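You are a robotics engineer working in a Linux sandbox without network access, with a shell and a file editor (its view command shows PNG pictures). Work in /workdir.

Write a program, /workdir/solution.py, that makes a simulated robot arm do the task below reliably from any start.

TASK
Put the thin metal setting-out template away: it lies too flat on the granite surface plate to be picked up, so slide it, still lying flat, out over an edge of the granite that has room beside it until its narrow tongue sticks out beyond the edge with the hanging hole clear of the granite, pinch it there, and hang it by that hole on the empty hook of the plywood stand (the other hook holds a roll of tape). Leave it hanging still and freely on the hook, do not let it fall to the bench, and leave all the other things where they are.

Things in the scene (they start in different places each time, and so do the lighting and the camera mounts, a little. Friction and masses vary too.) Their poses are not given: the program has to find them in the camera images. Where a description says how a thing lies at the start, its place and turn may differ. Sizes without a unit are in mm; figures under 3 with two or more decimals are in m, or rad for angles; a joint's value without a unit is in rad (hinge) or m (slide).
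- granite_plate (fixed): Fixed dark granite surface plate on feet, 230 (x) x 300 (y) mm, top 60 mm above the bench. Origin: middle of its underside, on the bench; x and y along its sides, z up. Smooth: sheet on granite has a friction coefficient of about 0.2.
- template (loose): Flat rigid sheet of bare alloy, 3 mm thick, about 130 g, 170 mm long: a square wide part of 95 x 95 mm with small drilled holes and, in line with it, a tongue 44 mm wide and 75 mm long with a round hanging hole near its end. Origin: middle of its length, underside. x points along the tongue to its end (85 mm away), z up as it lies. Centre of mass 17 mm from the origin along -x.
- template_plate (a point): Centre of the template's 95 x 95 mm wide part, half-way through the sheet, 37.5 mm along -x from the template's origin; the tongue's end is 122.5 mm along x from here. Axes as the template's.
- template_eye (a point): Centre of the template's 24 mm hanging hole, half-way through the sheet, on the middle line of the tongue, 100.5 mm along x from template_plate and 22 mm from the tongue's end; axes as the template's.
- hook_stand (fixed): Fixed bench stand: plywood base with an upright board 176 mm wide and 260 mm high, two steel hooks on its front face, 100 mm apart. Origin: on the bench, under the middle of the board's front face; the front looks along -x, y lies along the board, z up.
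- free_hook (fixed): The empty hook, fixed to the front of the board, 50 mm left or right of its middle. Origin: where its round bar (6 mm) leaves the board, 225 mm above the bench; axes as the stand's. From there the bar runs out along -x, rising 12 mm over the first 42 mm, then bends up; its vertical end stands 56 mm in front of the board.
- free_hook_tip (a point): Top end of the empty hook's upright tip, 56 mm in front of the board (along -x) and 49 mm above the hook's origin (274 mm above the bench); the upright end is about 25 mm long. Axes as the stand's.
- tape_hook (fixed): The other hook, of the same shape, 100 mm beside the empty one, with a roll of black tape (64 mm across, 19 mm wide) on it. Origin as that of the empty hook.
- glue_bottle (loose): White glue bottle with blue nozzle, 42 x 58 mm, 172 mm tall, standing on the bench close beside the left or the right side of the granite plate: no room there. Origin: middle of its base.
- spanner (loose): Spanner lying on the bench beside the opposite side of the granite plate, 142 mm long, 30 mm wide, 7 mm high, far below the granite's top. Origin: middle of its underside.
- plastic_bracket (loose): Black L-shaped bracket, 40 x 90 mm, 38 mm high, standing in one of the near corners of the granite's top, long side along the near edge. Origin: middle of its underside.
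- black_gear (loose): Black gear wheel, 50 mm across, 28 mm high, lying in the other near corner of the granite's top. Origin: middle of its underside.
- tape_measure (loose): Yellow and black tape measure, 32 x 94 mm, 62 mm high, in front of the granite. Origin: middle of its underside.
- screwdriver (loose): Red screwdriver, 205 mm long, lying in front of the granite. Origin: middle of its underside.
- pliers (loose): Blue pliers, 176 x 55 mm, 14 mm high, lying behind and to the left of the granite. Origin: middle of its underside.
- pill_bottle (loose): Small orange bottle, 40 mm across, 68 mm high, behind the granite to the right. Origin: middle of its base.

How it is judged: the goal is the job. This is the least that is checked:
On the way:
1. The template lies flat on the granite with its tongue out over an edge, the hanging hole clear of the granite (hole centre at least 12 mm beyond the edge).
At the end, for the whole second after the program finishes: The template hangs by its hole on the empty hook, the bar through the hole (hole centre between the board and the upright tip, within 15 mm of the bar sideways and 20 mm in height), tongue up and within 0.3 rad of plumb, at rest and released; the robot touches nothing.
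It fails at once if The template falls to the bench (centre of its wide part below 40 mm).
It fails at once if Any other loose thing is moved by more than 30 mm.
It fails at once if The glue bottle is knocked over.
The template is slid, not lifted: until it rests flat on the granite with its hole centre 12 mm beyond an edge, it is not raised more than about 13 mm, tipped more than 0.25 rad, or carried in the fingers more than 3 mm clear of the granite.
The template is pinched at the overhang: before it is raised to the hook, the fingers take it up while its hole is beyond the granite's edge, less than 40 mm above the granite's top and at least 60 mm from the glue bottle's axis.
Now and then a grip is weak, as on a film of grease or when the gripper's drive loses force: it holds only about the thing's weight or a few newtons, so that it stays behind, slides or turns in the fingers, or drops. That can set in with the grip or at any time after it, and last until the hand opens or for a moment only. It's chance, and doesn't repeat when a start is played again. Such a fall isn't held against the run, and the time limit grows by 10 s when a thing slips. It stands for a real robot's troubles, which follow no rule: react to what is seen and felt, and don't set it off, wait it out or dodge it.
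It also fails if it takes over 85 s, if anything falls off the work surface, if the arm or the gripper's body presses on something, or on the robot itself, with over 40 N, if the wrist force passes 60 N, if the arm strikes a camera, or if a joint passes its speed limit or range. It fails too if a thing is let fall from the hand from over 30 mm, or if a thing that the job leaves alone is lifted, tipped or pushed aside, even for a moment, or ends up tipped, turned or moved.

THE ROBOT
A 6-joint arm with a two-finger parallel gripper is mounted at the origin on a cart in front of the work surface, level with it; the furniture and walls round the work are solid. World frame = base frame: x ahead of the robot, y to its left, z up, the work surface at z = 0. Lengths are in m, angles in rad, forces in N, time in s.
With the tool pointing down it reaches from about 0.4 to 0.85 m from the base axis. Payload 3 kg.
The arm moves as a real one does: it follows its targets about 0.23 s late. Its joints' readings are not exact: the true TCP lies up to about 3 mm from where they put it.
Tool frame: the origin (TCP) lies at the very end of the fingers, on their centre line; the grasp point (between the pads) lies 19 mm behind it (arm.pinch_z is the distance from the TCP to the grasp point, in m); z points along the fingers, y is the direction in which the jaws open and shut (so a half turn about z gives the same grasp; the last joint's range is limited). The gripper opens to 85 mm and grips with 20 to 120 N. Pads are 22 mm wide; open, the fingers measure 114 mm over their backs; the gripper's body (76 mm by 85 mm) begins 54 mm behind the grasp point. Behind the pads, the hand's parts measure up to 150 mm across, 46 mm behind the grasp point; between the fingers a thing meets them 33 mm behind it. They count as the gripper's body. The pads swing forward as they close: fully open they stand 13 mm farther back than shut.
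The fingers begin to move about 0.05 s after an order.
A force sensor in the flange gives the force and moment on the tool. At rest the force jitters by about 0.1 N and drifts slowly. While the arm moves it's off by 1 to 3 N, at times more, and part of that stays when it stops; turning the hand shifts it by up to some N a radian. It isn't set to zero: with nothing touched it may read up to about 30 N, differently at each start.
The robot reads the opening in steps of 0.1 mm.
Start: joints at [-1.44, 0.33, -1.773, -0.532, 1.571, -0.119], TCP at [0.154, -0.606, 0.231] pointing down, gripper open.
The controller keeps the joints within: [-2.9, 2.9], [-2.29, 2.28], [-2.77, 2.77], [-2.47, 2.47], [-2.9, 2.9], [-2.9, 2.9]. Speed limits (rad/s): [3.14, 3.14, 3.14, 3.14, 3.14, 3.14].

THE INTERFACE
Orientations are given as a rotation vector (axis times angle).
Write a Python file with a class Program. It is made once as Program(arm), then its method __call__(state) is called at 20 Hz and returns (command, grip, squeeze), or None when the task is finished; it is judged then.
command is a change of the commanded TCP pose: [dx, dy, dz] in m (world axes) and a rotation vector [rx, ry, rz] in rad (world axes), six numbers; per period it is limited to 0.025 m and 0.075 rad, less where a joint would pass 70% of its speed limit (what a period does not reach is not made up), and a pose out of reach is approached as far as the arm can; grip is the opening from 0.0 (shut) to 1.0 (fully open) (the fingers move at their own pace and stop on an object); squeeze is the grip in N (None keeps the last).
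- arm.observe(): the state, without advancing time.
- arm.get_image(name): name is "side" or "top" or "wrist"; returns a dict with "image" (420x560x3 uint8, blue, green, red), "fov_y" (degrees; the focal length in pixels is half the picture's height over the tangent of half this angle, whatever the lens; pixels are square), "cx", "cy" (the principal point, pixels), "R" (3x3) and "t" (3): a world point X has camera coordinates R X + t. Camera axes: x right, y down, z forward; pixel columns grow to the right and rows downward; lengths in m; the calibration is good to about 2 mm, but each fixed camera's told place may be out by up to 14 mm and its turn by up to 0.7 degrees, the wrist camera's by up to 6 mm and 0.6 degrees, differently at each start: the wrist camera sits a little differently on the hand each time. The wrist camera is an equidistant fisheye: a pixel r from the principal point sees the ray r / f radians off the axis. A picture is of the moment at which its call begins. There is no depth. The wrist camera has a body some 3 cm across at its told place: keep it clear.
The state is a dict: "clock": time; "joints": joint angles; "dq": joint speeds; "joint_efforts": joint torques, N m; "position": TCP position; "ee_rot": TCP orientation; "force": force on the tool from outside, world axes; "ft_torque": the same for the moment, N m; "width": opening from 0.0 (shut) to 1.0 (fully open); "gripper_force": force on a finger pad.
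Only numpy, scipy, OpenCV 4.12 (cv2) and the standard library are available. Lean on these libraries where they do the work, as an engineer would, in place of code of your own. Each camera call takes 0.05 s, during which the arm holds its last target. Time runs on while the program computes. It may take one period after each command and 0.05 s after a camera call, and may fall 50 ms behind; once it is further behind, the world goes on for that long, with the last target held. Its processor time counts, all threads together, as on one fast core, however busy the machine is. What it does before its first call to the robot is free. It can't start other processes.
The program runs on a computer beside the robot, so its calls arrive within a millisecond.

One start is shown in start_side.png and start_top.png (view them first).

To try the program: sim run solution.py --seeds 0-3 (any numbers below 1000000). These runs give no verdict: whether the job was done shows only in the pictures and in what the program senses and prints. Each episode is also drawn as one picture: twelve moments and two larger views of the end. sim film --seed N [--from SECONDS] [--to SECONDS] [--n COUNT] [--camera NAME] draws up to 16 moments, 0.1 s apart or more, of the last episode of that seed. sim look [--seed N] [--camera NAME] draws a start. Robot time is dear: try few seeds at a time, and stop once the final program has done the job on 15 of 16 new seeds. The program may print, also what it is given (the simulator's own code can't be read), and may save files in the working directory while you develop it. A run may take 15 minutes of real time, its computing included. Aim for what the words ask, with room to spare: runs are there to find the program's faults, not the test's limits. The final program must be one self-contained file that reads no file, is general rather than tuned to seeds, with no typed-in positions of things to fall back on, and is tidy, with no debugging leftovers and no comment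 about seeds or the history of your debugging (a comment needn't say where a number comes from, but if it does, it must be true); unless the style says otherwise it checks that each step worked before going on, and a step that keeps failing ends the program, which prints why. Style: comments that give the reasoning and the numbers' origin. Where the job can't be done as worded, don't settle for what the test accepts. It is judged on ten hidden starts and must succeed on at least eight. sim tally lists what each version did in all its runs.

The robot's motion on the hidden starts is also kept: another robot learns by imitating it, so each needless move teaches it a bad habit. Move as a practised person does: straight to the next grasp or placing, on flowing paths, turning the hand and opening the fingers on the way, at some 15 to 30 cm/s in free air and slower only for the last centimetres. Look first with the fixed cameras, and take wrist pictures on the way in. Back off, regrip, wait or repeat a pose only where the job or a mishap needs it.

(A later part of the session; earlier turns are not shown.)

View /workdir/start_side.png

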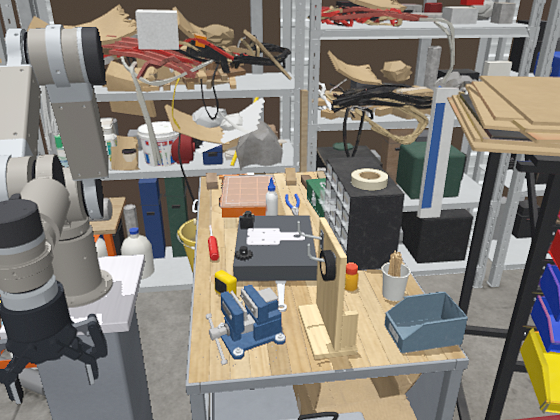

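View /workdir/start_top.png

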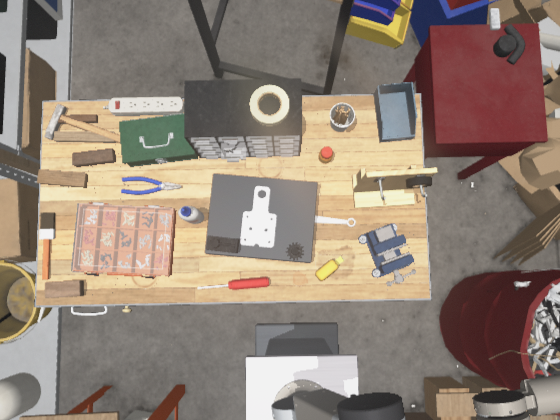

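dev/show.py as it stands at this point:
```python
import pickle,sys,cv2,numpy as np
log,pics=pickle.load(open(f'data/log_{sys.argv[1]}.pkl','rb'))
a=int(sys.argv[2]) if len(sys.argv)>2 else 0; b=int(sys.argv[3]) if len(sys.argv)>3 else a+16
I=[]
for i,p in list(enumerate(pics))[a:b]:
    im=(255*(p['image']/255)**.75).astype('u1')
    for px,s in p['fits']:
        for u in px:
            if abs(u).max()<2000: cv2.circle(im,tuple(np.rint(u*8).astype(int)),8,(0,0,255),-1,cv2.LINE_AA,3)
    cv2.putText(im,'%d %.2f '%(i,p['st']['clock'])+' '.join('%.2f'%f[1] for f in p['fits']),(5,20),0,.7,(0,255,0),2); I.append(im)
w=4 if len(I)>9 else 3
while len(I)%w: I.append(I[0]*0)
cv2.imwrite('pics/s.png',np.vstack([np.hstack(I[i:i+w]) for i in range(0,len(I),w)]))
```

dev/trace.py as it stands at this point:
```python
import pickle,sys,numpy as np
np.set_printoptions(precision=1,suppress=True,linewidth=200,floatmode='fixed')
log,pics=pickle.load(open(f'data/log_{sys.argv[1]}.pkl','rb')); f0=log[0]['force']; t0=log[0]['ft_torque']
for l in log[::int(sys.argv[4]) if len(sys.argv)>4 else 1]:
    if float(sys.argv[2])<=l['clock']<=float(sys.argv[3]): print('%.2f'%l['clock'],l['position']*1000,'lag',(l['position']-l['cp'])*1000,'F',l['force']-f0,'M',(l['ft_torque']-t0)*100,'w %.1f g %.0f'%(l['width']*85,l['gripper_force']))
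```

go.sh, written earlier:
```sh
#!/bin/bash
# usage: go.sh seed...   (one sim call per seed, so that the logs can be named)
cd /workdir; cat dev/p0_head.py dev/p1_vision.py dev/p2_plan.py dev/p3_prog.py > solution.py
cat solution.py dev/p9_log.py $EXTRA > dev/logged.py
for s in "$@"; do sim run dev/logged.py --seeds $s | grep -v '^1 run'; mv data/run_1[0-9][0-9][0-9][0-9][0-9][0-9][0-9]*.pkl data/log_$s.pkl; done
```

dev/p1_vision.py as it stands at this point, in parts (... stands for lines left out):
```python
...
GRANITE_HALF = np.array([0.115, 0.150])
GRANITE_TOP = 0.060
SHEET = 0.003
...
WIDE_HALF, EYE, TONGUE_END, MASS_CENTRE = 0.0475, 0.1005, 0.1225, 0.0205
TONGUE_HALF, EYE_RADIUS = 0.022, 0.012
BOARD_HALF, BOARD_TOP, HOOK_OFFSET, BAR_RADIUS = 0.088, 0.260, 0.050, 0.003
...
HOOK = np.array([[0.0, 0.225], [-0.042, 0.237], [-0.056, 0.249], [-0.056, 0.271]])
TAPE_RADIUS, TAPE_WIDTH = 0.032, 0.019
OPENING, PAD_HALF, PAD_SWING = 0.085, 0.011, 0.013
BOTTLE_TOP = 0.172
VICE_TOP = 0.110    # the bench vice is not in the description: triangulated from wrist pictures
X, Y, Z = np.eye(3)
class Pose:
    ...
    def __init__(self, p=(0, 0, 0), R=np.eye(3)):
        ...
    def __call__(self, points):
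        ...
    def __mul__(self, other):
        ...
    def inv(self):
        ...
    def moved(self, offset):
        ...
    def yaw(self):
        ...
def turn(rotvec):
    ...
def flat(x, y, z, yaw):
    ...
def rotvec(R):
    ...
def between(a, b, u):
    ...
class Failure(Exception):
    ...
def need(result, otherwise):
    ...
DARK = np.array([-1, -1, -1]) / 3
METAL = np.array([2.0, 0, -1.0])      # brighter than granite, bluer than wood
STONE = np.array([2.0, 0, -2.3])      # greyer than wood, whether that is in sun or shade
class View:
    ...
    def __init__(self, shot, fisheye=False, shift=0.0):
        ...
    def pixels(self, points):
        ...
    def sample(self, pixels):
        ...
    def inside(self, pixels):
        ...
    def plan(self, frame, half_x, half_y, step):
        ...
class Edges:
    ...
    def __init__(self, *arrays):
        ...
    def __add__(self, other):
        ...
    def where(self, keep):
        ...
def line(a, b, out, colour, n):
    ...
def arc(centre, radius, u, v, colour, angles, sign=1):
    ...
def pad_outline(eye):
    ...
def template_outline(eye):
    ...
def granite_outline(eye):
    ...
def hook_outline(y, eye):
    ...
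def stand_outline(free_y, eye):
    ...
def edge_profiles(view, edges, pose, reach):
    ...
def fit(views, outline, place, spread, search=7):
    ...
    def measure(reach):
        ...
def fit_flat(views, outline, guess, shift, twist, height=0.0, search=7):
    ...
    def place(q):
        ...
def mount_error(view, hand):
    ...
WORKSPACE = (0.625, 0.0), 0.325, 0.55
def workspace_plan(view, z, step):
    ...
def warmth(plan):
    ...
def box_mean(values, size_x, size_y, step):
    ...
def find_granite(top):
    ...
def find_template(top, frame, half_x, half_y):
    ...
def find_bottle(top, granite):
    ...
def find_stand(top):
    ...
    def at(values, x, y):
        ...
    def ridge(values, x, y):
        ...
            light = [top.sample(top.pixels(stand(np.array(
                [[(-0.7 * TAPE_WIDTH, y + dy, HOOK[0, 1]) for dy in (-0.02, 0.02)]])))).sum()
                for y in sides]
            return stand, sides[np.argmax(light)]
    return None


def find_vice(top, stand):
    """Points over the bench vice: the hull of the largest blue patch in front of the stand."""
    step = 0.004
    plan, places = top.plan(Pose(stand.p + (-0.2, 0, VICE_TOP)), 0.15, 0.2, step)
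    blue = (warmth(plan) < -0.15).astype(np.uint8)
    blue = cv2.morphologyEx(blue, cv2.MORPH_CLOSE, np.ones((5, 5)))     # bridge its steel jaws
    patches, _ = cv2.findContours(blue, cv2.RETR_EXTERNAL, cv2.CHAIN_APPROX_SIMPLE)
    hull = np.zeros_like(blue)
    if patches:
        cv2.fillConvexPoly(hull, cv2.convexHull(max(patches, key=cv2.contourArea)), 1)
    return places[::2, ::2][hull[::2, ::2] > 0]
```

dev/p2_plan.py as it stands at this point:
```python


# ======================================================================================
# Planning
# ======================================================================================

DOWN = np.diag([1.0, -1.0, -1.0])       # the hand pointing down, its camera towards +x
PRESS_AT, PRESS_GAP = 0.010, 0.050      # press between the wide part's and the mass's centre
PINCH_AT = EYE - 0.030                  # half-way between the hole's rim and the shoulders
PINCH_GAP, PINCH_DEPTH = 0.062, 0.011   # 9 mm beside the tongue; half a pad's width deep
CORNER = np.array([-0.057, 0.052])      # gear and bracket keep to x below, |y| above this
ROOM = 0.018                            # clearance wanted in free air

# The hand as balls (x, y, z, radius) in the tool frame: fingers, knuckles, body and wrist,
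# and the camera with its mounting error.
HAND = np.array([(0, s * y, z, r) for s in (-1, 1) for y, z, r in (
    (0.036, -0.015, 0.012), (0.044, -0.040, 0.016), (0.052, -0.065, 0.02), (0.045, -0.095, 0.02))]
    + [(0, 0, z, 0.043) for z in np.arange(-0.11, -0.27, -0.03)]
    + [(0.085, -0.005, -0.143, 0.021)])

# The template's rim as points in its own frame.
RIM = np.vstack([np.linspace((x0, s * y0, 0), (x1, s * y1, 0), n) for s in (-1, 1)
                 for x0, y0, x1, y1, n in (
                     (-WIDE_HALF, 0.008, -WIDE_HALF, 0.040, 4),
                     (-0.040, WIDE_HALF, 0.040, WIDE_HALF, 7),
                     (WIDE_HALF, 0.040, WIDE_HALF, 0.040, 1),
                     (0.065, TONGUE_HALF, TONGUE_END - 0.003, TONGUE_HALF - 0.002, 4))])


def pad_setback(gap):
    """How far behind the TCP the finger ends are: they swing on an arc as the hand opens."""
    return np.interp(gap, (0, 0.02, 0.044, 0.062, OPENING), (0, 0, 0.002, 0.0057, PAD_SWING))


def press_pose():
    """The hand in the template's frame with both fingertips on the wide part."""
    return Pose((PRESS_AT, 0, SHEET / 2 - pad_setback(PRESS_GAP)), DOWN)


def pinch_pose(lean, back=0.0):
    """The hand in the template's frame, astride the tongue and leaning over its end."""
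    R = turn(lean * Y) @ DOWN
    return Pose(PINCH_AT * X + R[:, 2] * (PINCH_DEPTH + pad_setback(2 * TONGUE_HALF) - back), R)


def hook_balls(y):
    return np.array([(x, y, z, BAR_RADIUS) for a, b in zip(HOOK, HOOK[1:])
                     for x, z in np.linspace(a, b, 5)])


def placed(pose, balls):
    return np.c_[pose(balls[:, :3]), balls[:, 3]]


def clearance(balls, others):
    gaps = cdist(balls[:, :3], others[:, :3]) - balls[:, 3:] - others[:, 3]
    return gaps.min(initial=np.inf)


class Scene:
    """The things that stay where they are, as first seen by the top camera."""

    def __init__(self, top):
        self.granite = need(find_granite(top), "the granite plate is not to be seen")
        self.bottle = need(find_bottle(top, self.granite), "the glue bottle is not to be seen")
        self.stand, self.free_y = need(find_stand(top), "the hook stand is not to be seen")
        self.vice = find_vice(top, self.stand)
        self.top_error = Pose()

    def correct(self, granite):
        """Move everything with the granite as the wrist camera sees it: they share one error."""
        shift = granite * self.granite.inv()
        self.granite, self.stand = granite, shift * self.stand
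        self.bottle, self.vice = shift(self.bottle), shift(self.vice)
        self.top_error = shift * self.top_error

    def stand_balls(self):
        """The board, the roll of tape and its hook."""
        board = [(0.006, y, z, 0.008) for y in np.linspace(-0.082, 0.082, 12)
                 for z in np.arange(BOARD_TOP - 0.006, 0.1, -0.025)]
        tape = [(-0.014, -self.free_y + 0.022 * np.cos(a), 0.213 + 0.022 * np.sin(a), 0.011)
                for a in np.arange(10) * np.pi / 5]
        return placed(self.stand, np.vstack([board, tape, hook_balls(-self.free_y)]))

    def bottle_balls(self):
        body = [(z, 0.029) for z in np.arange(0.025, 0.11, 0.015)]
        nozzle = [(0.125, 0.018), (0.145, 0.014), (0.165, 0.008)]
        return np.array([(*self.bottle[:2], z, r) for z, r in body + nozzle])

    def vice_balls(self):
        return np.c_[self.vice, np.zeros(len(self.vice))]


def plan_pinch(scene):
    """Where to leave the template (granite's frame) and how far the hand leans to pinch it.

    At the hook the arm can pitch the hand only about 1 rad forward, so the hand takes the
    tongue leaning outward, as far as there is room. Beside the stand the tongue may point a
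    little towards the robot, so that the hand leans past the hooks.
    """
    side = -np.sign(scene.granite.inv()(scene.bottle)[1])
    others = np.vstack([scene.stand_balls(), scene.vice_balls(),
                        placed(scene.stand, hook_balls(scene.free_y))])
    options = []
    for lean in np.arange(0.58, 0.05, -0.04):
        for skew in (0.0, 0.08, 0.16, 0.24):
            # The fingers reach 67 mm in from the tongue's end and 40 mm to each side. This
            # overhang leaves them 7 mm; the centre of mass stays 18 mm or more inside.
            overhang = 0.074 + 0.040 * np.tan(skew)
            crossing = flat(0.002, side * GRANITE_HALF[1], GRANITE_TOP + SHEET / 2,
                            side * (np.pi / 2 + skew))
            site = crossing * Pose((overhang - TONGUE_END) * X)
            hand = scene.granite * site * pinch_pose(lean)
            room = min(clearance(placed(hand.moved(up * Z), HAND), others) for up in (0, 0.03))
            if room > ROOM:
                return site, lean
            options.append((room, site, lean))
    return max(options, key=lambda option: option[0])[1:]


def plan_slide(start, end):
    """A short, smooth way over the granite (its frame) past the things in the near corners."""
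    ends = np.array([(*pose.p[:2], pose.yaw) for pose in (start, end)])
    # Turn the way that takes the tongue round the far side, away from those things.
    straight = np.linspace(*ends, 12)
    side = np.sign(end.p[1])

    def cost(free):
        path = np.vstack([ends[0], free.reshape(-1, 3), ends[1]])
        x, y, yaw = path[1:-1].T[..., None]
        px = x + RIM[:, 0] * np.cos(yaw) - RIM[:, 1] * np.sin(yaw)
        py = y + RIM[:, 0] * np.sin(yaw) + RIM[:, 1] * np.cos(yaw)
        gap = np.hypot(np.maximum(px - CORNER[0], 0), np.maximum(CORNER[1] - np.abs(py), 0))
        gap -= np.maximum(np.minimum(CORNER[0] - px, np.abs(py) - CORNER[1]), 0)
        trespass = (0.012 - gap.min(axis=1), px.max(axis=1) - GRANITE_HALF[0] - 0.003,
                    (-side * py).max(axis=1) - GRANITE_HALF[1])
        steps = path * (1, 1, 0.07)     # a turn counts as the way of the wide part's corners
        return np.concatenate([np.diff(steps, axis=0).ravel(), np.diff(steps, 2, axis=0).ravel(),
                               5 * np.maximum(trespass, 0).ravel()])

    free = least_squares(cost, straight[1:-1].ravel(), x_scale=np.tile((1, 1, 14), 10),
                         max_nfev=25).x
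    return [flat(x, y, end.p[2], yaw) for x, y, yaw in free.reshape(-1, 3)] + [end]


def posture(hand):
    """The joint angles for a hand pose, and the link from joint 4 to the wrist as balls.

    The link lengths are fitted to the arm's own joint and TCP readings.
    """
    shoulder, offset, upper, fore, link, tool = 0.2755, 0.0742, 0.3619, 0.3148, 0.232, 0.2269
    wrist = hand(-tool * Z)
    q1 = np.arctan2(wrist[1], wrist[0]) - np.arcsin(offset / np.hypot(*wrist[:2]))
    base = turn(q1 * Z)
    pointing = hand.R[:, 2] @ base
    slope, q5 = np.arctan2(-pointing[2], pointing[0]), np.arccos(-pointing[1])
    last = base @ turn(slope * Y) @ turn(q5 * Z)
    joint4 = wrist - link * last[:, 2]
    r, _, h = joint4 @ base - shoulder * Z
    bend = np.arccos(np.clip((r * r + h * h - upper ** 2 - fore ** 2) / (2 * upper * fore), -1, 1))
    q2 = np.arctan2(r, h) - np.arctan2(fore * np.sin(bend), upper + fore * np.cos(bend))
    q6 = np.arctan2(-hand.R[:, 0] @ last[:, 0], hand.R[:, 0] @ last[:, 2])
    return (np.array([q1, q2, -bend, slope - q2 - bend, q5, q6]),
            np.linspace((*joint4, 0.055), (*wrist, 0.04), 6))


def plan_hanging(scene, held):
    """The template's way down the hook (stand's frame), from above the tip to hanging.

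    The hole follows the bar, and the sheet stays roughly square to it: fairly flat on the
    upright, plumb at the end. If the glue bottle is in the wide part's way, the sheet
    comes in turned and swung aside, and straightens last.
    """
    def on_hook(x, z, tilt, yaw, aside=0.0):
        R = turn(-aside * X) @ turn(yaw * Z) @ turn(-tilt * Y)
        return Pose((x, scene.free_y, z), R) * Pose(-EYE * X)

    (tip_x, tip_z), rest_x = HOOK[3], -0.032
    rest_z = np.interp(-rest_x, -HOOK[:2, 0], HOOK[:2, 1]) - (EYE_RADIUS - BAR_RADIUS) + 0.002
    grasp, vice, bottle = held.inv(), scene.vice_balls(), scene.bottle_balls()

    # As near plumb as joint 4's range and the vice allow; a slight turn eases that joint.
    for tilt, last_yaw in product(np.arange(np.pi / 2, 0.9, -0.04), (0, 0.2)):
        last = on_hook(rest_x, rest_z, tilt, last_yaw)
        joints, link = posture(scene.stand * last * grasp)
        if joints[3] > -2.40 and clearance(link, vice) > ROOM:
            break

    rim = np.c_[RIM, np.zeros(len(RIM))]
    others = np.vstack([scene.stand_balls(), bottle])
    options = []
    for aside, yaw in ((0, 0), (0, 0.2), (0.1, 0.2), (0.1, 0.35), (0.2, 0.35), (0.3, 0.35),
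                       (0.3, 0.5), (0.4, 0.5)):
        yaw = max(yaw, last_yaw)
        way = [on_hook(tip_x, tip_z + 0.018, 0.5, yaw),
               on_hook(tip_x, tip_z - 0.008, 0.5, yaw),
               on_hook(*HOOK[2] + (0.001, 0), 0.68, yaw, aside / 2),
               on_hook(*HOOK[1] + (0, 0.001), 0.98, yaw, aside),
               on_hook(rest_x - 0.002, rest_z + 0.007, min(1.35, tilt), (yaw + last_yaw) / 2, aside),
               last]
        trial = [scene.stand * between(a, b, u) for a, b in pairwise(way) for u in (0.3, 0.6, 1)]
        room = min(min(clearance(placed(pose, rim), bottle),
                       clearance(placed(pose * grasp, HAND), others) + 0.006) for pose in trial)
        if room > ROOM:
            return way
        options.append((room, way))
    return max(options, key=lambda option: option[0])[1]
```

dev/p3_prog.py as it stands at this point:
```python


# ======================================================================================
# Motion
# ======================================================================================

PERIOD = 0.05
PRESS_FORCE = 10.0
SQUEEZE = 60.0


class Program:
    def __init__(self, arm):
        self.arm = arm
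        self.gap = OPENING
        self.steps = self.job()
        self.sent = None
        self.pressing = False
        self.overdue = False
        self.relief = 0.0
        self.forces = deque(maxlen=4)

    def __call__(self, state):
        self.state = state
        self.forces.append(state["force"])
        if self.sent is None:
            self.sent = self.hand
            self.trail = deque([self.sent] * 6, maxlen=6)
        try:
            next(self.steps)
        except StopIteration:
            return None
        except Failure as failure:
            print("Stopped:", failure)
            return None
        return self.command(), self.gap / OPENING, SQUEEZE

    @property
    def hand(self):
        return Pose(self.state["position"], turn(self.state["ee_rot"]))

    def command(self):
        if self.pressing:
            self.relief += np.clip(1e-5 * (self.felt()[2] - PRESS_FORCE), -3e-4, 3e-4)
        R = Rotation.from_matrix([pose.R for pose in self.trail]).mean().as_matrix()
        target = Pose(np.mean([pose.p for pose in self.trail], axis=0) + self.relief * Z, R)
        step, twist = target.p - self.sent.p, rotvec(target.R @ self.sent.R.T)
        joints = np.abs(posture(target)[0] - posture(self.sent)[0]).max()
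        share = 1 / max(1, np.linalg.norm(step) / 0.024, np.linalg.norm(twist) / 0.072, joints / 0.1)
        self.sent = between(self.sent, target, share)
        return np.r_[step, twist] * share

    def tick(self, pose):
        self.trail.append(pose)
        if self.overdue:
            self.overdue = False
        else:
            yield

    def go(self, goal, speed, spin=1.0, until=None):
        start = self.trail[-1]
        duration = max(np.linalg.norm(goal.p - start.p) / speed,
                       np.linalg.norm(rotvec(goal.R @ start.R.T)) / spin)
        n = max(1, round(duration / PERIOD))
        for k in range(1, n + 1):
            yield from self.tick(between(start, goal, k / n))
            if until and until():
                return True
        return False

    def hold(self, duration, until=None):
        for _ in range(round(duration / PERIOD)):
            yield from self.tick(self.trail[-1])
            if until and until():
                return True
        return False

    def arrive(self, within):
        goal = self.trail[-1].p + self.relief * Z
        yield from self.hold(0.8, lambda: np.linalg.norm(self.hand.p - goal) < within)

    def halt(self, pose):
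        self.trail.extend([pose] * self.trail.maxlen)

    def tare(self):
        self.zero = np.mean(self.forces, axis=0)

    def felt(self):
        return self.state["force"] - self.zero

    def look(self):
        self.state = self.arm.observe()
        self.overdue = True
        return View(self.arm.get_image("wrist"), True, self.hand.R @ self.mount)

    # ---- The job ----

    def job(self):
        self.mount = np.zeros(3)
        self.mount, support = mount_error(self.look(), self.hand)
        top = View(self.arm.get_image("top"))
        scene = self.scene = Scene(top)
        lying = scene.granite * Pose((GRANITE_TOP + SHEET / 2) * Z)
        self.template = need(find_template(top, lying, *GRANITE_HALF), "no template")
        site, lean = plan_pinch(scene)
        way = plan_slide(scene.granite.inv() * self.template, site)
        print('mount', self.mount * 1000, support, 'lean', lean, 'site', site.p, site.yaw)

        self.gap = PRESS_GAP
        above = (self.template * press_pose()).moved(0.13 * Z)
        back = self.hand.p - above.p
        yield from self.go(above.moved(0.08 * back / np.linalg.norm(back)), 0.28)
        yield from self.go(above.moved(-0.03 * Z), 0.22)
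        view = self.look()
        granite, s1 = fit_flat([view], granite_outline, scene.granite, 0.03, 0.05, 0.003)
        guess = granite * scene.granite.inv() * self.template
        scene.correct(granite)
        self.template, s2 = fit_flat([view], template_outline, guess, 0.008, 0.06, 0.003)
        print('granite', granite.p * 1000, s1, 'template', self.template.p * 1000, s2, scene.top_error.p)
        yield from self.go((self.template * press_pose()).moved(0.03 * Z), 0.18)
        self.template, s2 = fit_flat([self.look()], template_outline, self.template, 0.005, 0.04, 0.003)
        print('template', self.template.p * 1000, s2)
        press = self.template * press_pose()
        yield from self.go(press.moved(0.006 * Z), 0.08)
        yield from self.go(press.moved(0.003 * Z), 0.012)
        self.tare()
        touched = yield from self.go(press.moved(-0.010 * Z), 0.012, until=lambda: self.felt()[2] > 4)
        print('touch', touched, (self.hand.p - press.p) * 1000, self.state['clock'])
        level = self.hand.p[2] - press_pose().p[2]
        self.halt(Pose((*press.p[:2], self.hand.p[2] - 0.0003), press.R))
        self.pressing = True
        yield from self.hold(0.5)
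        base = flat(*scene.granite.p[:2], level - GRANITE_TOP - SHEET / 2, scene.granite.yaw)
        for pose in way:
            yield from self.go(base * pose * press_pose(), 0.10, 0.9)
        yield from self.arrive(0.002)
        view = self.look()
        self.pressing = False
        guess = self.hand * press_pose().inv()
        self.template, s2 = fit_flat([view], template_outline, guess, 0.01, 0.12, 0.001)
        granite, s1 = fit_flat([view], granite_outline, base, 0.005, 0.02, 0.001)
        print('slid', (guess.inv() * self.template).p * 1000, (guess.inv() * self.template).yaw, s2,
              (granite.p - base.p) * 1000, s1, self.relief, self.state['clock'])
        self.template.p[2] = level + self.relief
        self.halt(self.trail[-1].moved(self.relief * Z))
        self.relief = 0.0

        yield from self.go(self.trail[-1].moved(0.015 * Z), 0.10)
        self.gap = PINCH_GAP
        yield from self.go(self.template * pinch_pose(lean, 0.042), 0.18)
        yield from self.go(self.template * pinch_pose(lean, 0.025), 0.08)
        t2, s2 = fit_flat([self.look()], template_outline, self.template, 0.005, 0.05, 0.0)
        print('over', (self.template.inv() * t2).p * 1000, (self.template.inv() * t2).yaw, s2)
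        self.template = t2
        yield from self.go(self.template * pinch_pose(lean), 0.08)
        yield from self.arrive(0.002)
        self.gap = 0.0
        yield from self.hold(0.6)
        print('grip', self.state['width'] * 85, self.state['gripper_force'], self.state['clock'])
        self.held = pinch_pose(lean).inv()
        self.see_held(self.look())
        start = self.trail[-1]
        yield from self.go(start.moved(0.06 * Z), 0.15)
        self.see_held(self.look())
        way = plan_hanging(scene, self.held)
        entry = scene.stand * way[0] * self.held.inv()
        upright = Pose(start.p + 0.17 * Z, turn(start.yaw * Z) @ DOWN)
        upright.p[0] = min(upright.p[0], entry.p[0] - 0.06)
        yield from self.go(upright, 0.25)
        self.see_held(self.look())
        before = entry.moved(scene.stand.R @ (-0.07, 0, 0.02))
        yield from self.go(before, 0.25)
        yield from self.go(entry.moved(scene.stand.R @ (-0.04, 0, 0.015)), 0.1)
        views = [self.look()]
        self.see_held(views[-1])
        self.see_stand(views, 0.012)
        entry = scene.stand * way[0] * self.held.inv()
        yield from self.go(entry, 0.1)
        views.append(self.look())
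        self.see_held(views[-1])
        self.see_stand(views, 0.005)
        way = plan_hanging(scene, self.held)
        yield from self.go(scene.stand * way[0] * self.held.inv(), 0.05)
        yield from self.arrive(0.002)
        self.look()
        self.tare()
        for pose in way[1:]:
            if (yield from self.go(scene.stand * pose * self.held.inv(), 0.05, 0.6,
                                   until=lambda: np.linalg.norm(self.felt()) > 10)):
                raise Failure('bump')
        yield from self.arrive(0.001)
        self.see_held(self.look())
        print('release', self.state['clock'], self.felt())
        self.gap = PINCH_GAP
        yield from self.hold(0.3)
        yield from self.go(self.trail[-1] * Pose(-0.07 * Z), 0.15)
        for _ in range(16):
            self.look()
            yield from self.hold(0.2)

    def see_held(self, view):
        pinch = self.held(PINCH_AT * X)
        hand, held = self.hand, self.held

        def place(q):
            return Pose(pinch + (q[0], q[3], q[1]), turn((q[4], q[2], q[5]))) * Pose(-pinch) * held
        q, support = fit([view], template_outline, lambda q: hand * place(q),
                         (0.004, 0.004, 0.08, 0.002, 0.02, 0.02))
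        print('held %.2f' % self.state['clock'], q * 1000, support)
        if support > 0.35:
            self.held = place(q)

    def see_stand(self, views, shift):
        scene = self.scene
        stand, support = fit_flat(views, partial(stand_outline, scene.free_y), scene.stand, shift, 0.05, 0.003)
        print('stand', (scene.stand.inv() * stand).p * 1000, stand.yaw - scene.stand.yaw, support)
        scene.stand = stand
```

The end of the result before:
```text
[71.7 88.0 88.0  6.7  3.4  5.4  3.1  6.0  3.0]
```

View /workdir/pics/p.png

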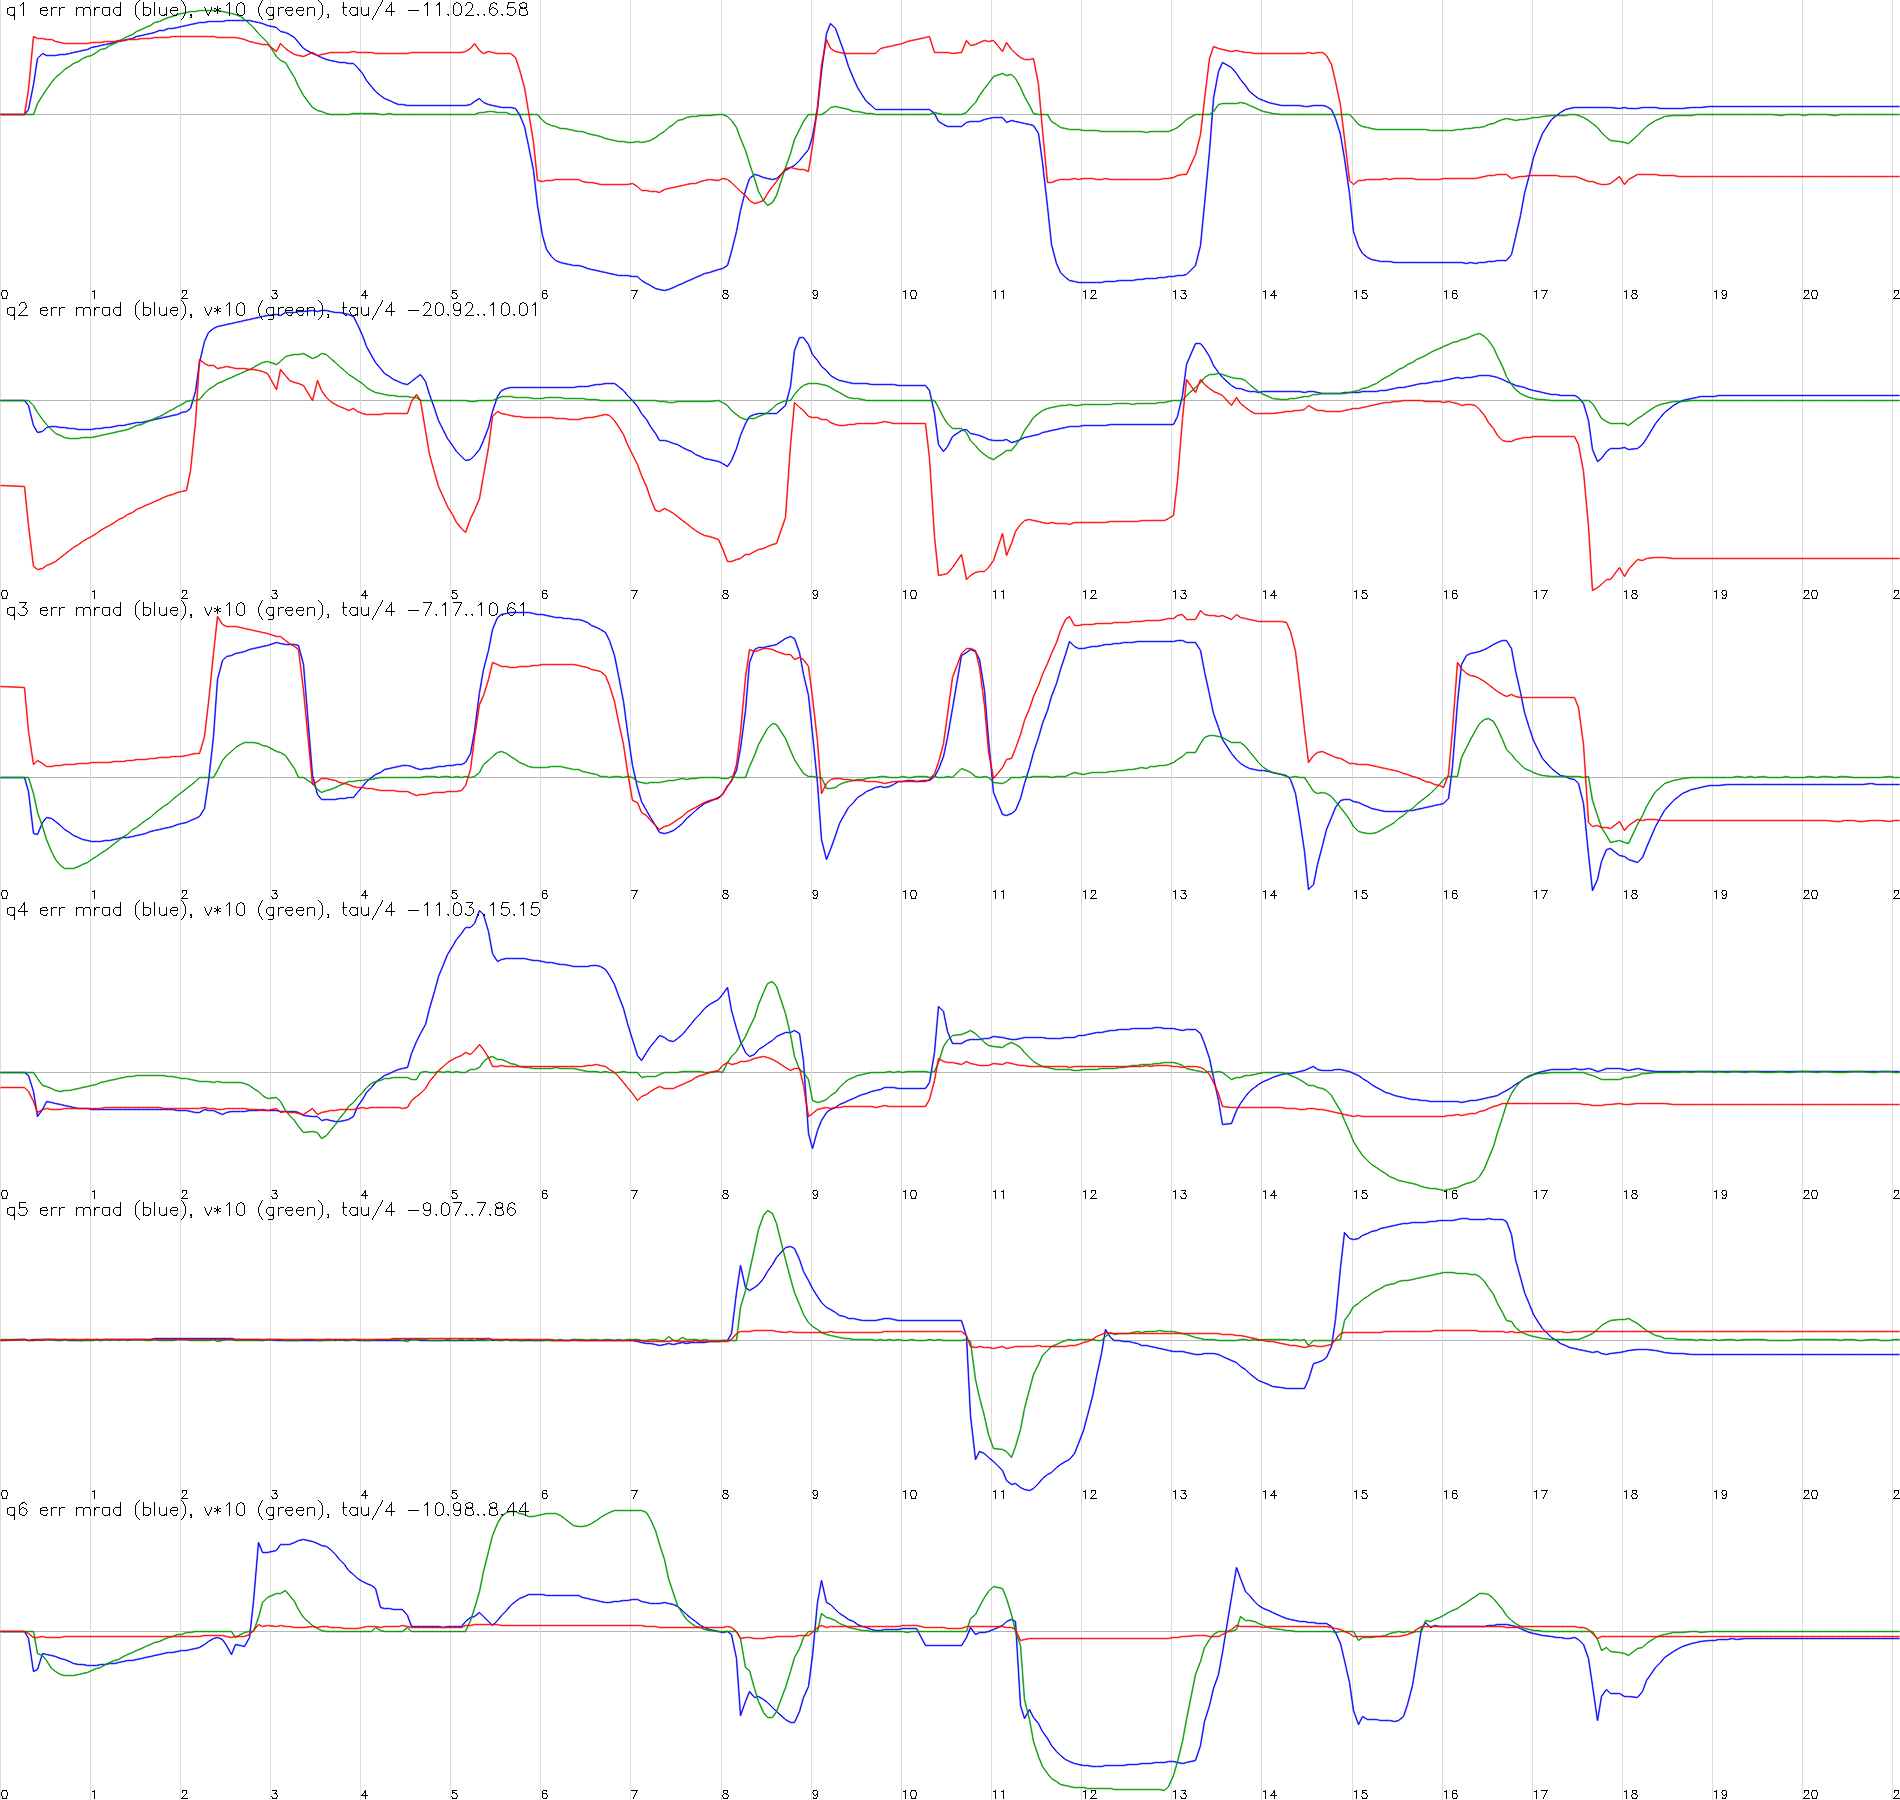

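```bash
cd /workdir; python3 - <<'E'
s=open('dev/p1_vision.py').read()
s=s[:s.index('def find_vice')]+'''def find_vice(top, stand):
    """Points over the bench vice, taken as the largest blue patch in front of the stand."""
    plan, places = top.plan(Pose(stand.p + (-0.2, 0, VICE_TOP)), 0.15, 0.2, 0.004)
    blue = (warmth(plan) < -0.15).astype(np.uint8)
    blue = cv2.morphologyEx(blue, cv2.MORPH_CLOSE, np.ones((5, 5)))     # bridge its steel jaws
    count, labels, stats, _ = cv2.connectedComponentsWithStats(blue)
    if count < 2:
        return np.zeros((0, 3))
    patch = places[labels == 1 + np.argmax(stats[1:, cv2.CC_STAT_AREA])]
    hull = cv2.convexHull(top.pixels(patch).astype(np.float32))
    # The camera sees its flank too: a point is on its top only if its foot is also in the patch.
    grid = places[::2, ::2].reshape(-1, 3)
    return grid[[all(cv2.pointPolygonTest(hull, pixel, False) >= 0 for pixel in pair)
                 for pair in zip(top.pixels(grid), top.pixels(grid * [1, 1, 0]))]]
'''
open('dev/p1_vision.py','w').write(s)
s=open('dev/p2_plan.py').read()
s=s.replace("PRESS_AT, PRESS_GAP = 0.010, 0.050      # press between the wide part's and the mass's centre","PRESS_AT, PRESS_GAP = 0.012, 0.050      # press between the wide part's and the mass's centre")
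s=s.replace("(0.085, -0.005, -0.143, 0.021)","(0.085, -0.005, -0.143, 0.015)").replace("and the camera with its mounting error.","and the camera.")
a=s.index('def posture'); b=s.index('def plan_hanging')
s=s[:a]+'''# The arm's dimensions, fitted to its own joint and TCP readings.
SHOULDER, OFFSET, UPPER, FORE, LINK, TOOL = 0.2755, 0.0742, 0.3619, 0.3148, 0.232, 0.2269
FLANGE = np.array([[0.0, -1, 0], [0, 0, -1], [1, 0, 0]])


def hand_at(q):
    """The hand's pose for the joint angles q."""
    base, slopes = turn(q[0] * Z), np.cumsum(q[1:4] * (1, -1, 1))
    lengths = np.array([UPPER, FORE, LINK])
    wrist = base @ (lengths @ np.sin(slopes), OFFSET, SHOULDER + lengths @ np.cos(slopes))
    R = base @ turn(slopes[2] * Y) @ turn(q[4] * Z) @ turn(-q[5] * Y) @ FLANGE
    return Pose(wrist + TOOL * R[:, 2], R)


def posture(hand):
    """The joint angles for a hand pose, and the link from joint 4 to the wrist as balls."""
    wrist = hand(-TOOL * Z)
    q1 = np.arctan2(wrist[1], wrist[0]) - np.arcsin(OFFSET / np.hypot(*wrist[:2]))
    base = turn(q1 * Z)
    pointing = hand.R[:, 2] @ base
    slope, q5 = np.arctan2(-pointing[2], pointing[0]), np.arccos(-pointing[1])
    last = base @ turn(slope * Y) @ turn(q5 * Z)
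    joint4 = wrist - LINK * last[:, 2]
    r, _, h = joint4 @ base - SHOULDER * Z
    bend = np.arccos(np.clip((r * r + h * h - UPPER ** 2 - FORE ** 2) / (2 * UPPER * FORE), -1, 1))
    q2 = np.arctan2(r, h) - np.arctan2(FORE * np.sin(bend), UPPER + FORE * np.cos(bend))
    q6 = np.arctan2(-hand.R[:, 0] @ last[:, 0], hand.R[:, 0] @ last[:, 2])
    return (np.array([q1, q2, -bend, slope - q2 - bend, q5, q6]),
            np.linspace((*joint4, 0.055), (*wrist, 0.04), 6))


'''+s[b:]
open('dev/p2_plan.py','w').write(s)
s=open('dev/p3_prog.py').read()
s=s.replace("PRESS_FORCE = 10.0","PRESS_FORCE = 18.0\nPLAY = 0.0098")
s=s.replace('''        self.relief = 0.0
        self.forces''','''        self.trim = np.zeros(6)
        self.heading = np.ones(6)
        self.settled_heading = None
        self.forces''')
s=s.replace("            self.trail = deque(","            self.aim = self.sent\n            self.farthest = state['joints']\n            self.trail = deque(")
a=s.index("        if self.pressing:"); b=s.index("        step, twist =")
s=s[:a]+'''        R = Rotation.from_matrix([pose.R for pose in self.trail]).mean().as_matrix()
        target = self.aim = Pose(np.mean([pose.p for pose in self.trail], axis=0), R)
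        q = posture(target)[0]
        onward = (q - self.farthest) * self.heading
        self.heading = np.where(onward < -3e-4, -self.heading, self.heading)
        self.farthest = np.where((onward > 0) | (onward < -3e-4), q, self.farthest)
        if self.pressing:
            excess = 2 * self.state["gripper_force"] - PRESS_FORCE
            up = 1e-5 * np.clip(excess - np.clip(excess, -2, 2), -20, 20)
            if up * self.heading[2] > 0:
                self.trim[2] += up / 0.39
            elif up * self.heading[1] < 0:
                self.trim[1] -= up / 0.55
        if self.settled_heading is not None:
            target = hand_at(q + self.trim + PLAY / 2 * (self.heading - self.settled_heading))
'''+s[b:]
s=s.replace("self.trail[-1].p + self.relief * Z","self.trail[-1].p")
a=s.index("        yield from self.go((self.template * press_pose()).moved(0.03"); b=s.index("        yield from self.go(self.trail[-1].moved(0.015 * Z)")
s=s[:a]+'''        press = self.template * press_pose()
        glide = -3 * press.p * [1, 1, 0] / np.hypot(*press.p[:2]) + Z
        yield from self.go(press.moved(0.008 * glide + 0.02 * Z), 0.18)
        self.template, s2 = fit_flat([self.look()], template_outline, self.template, 0.005, 0.04, 0.003)
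        print('template', self.template.p * 1000, s2)
        press = self.template * press_pose()
        yield from self.go(press.moved(0.008 * glide), 0.10)
        yield from self.go(press.moved(0.004 * glide), 0.04)
        touched = yield from self.go(press.moved(-0.005 * glide), 0.02, until=lambda: self.state["gripper_force"] > 1)
        print('touch', touched, (self.hand.p - press.p) * 1000, self.state['clock'], self.heading)
        self.template.p[2] = self.hand.p[2] - press_pose().p[2]
        grasp = self.template.inv() * self.hand
        depth = self.aim.p[2]
        for pose in self.trail:
            pose.p[2] = depth
        self.pressing, self.settled_heading = True, self.heading
        for pose in way:
            goal = scene.granite * pose * press_pose() 
            goal.p += goal.R @ DOWN @ (grasp.p - press_pose().p)
            goal.p[2] = depth
            yield from self.go(goal, 0.08, 0.8)
        yield from self.hold(0.5)
        view = self.look()
        guess = self.hand * grasp.inv()
        self.template, s2 = fit_flat([view], template_outline, guess, 0.01, 0.12, 0.001)
        print('slid', (guess.inv() * self.template).p * 1000, (guess.inv() * self.template).yaw, s2,
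              'site', ((scene.granite * site).inv() * self.template).p * 1000, self.trim * 1000, self.state['clock'])
        if s2 < 0.4:
            raise Failure('lost')
        self.template = flat(*self.template.p[:2], guess.p[2], self.template.yaw)
        self.pressing, self.settled_heading, self.trim = False, None, np.zeros(6)

'''+s[b:]
s=s.replace('''        for pose in way[1:]:
''','''        for pose in way[1:]:
            if pose is way[2]:
                self.settled_heading = self.heading
''').replace("        yield from self.arrive(0.001)\n","        self.settled_heading = None\n        yield from self.arrive(0.001)\n")
s=s.replace("before = entry.moved(scene.stand.R @ (-0.07, 0, 0.02))","before = entry.moved(scene.stand.R @ (-0.06, 0.04, 0.02))").replace("(-0.04, 0, 0.015)","(-0.035, 0.022, 0.012)")
open('dev/p3_prog.py','w').write(s)
E
OMP_NUM_THREADS=1 python3 dev/t3.py | awk '{print $1,$3,$5,$7,$8,$15}' | paste - - - - - -; dev/go.sh 5; python3 dev/show.py 5 3 19;  python3 dev/trace.py 5 4.2 8.8 2
```

View /workdir/pics/s.png

```text
0 0.58 0.00 391 431| 0	1 0.58 0.00 33 51| 2	2 0.26 0.24 53 19| 21	3 0.18 0.24 20 56| 14	4 0.42 0.08 27 21| 14	5 0.58 0.00 23 24| 0
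6 0.58 0.00 368 421| 0	7 0.58 0.00 408 433| 0	8 0.58 0.00 30 48| 2	9 0.58 0.08 19 48| 0	10 0.58 0.00 415 430| 0	11 0.58 0.00 27 31| 0
100 0.58 0.00 367 392| 0	101 0.58 0.00 377 401| 0	102 0.58 0.00 376 439| 0	103 0.58 0.00 30 38| 2	104 0.58 0.16 24 29| 2	105 0.58 0.00 397 436| 0
106 0.58 0.00 384 382| 0	107 0.58 0.24 32 26| 0	108 0.58 0.00 34 23| 0	109 0.58 0.00 425 456| 0	110 0.58 0.00 400 430| 0	111 0.58 0.16 29 20| 5
112 0.58 0.08 28 22| 2	113 0.54 0.16 26 19| 7	114 0.58 0.00 28 28| 0	115 0.58 0.00 34 30| 0	116 0.58 0.08 21 53| 0	117 0.58 0.16 28 19| 2
118 0.58 0.00 417 478| 0	119 0.46 0.16 26 18| 2	120 0.58 0.00 410 420| 0	121 0.14 0.16 19 19| 25	122 0.58 0.00 419 439| 2	123 0.58 0.00 29 24| 2
124 0.58 0.00 398 420| 0	125 0.46 0.24 23 20| 0	126 0.58 0.16 35 27| 0	127 0.58 0.24 32 52| 0	128 0.58 0.00 18 52| 0	129 0.46 0.08 27 18| 5
130 0.58 0.00 411 417| 0	131 0.58 0.00 39 23| 0	132 0.46 0.24 22 69| 5	133 0.54 0.08 26 20| 0	134 0.30 0.24 21 41| 16	135 0.58 0.00 44 26| 0
136 0.58 0.00 417 436| 0	137 0.54 0.08 20 19| 0	138 0.58 0.00 358 362| 0	139 0.58 0.00 39 28| 0	140 0.58 0.08 23 19| 0	141 0.54 0.00 30 20| 2
142 0.58 0.16 26 22| 0	143 0.30 0.24 17 14| 14	144 0.58 0.16 20 33| 0	145 0.58 0.00 391 444| 0	146 0.58 0.00 427 448| 0	147 0.58 0.00 441 468| 0
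seed 5: ran (9.12 s, 0.07 s of it while the program computed)
  peaks (forces smoothed over 0.04 s; joint_speed as a share of its limit): {'wrist_N': 22.91, 'joint_speed': 0.24}
  printed:
    mount [-5.16 -2.43 -0.89] 0.9285714285714286 lean 0.58 site [ 0.   -0.1   0.06] -1.5707963267948966
    granite [530.25  59.15  -5.11] 1.0 template [504.8   48.02  60.59] 1.0 [ 0.   -0.   -0.01]
    template [505.18  48.12  60.4 ] 1.0
    touch True [ 2.19 -0.15  0.63] 4.9167 [1. 1. 1. 1. 1. 1.]
    slid [ 5.55  9.9  -0.03] -0.11210430736299025 0.2682926829268293 site [ 4.69 12.24  4.8 ] [ 0.    0.28 -0.02  0.    0.    0.  ] 7.7667
    Stopped: lost
seed 5 drawn, picture: /workdir/pics/film_17_5.png
4.27 [504.1  49.4  63.1] lag [-7.0 -1.1  2.5] F [-1.1 -2.7  0.1] M [-14.0  -3.9  64.3] w 50.0 g 0
4.37 [507.1  49.8  62.5] lag [-5.9 -1.0  2.6] F [-0.9 -2.9  0.5] M [-13.1   0.1  64.0] w 50.0 g 0
4.47 [509.9  50.0  62.1] lag [-5.1 -0.9  2.9] F [-1.7 -1.8  0.6] M [-10.3   1.9  61.8] w 50.0 g 0
4.57 [512.4  50.2  61.9] lag [-4.5 -0.8  3.3] F [-1.2 -3.2  0.3] M [-18.3  -0.1  63.2] w 50.0 g 0
4.67 [514.8  50.4  61.7] lag [-3.9 -0.8  3.7] F [-0.4 -2.7  0.6] M [-15.0  -6.6  61.9] w 50.0 g 0
4.77 [516.2  50.6  60.4] lag [-4.5 -0.8  3.0] F [-1.6 -3.3 -0.2] M [-17.9  -2.1  64.6] w 50.0 g 0
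4.87 [517.9  50.8  59.5] lag [-4.7 -0.8  2.8] F [-1.9 -2.9 -0.2] M [-18.4  -1.6  63.7] w 50.0 g 0
4.97 [520.3  51.0  59.3] lag [-4.6 -0.7  2.7] F [-3.9 -2.3 10.6] M [-18.1  44.9  61.7] w 50.0 g 5
5.07 [522.7  51.2  59.2] lag [-5.0 -0.4  2.7] F [-4.4 -2.5 15.6] M [-15.8  62.8  65.0] w 50.0 g 8
5.17 [525.2  51.3  59.2] lag [-6.3  5.3  2.7] F [-4.4 -3.0 18.3] M [-11.7  68.2  73.7] w 50.0 g 9
5.27 [527.9  51.2  59.2] lag [-6.7  5.7  2.7] F [-4.0 -2.1 18.2] M [-7.4 52.0 74.1] w 50.0 g 9
5.37 [530.9  51.1  59.2] lag [-6.4  6.0  2.7] F [-3.7 -2.3 18.1] M [-16.6  45.6  73.0] w 50.0 g 9
5.47 [533.9  51.0  59.2] lag [-5.6  6.6  2.7] F [-4.0 -2.5 18.1] M [-33.4  49.0  67.6] w 50.0 g 9
5.57 [536.7  50.8  59.3] lag [-4.6  7.8  2.7] F [-4.7 -2.4 19.1] M [-37.6  69.2  57.8] w 50.0 g 10
5.67 [539.2  50.0  59.3] lag [-3.7  9.2  2.7] F [-3.1  0.2 17.4] M [-4.9 32.4 53.4] w 50.0 g 9
5.77 [541.5  48.9  59.3] lag [-3.3 11.3  2.8] F [-1.7  1.3 16.8] M [ 2.5  7.8 51.4] w 50.0 g 8
5.87 [543.4  47.1  59.3] lag [-3.3 13.4  2.8] F [-1.0  1.9 17.0] M [15.0  2.0 44.5] w 50.0 g 8
5.97 [545.3  44.6  59.3] lag [-3.5 15.6  2.8] F [-1.1  2.0 17.4] M [17.1  6.4 38.0] w 50.0 g 9
6.07 [547.2  41.3  59.4] lag [-3.4 17.6  2.8] F [-0.8  1.3 17.8] M [14.3 15.3 33.1] w 50.0 g 9
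6.17 [549.3  37.2  59.4] lag [-2.6 19.4  2.9] F [-0.9  2.8 17.9] M [21.1 22.9 30.7] w 50.0 g 9
6.27 [551.2  32.4  59.4] lag [-1.6 20.8  2.9] F [-1.0  3.6 16.7] M [21.9 24.9 25.6] w 50.0 g 9
6.37 [552.8  27.0  59.4] lag [-0.3 21.9  2.9] F [-0.3  3.0 17.5] M [25.0 25.6 21.3] w 50.0 g 9
6.47 [554.0  21.1  59.4] lag [ 4.0 22.4  4.0] F [ 0.1  2.4 17.5] M [27.6 25.2 18.3] w 50.0 g 9
6.57 [554.6  14.9  59.4] lag [ 3.2 23.3 -1.3] F [ 0.4  3.5 20.0] M [36.1 25.9 15.0] w 50.0 g 10
6.67 [554.7   8.4  59.4] lag [ 4.4 23.6 -1.3] F [ 1.6  4.2 21.1] M [42.2 26.1  8.9] w 50.0 g 10
6.77 [554.8   1.7  59.4] lag [ 6.0 23.8 -1.4] F [-0.6  3.5 20.7] M [49.4 31.9  6.8] w 50.0 g 10
6.87 [554.2  -5.1  59.4] lag [ 7.1 23.9 -1.4] F [ 0.7  3.7 18.4] M [43.9 23.6  6.7] w 50.0 g 10
6.97 [552.8 -12.0  59.4] lag [ 7.8 23.9 -1.3] F [ 1.2  3.5 17.2] M [45.7 19.3  1.4] w 50.0 g 9
7.07 [551.2 -18.9  59.4] lag [ 8.6 23.8 -1.3] F [ 1.0  2.6 16.7] M [46.2 18.8 -2.7] w 50.0 g 8
7.17 [549.4 -25.9  59.4] lag [ 9.6 23.7 -1.3] F [ 0.7  4.0 17.0] M [58.6 14.9 -3.5] w 50.0 g 8
7.27 [547.3 -32.8  59.4] lag [10.2 22.9 -1.3] F [ 2.4  1.7 16.2] M [48.2 16.6 -8.9] w 50.0 g 8
7.37 [544.8 -39.6  59.4] lag [ 9.6 20.0 -1.3] F [ 2.6  3.6 16.1] M [63.5 11.3 -8.3] w 50.0 g 8
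7.47 [542.4 -45.9  59.4] lag [ 7.9 15.4 -1.4] F [ 2.6  3.1 16.2] M [61.6 11.8 -8.7] w 50.0 g 8
7.57 [540.3 -50.9  59.4] lag [ 5.8 10.5 -1.4] F [ 2.3  2.4 15.8] M [ 61.7   9.5 -12.5] w 50.0 g 8
7.67 [538.9 -54.0  59.4] lag [ 4.5  7.4 -1.4] F [ 1.7  2.9 15.7] M [ 60.5  11.7 -12.0] w 50.0 g 8
7.77 [538.2 -55.5  59.4] lag [ 3.8  5.9 -1.4] F [ 2.6  3.2 16.1] M [ 64.2   8.4 -11.9] w 50.0 g 8
```

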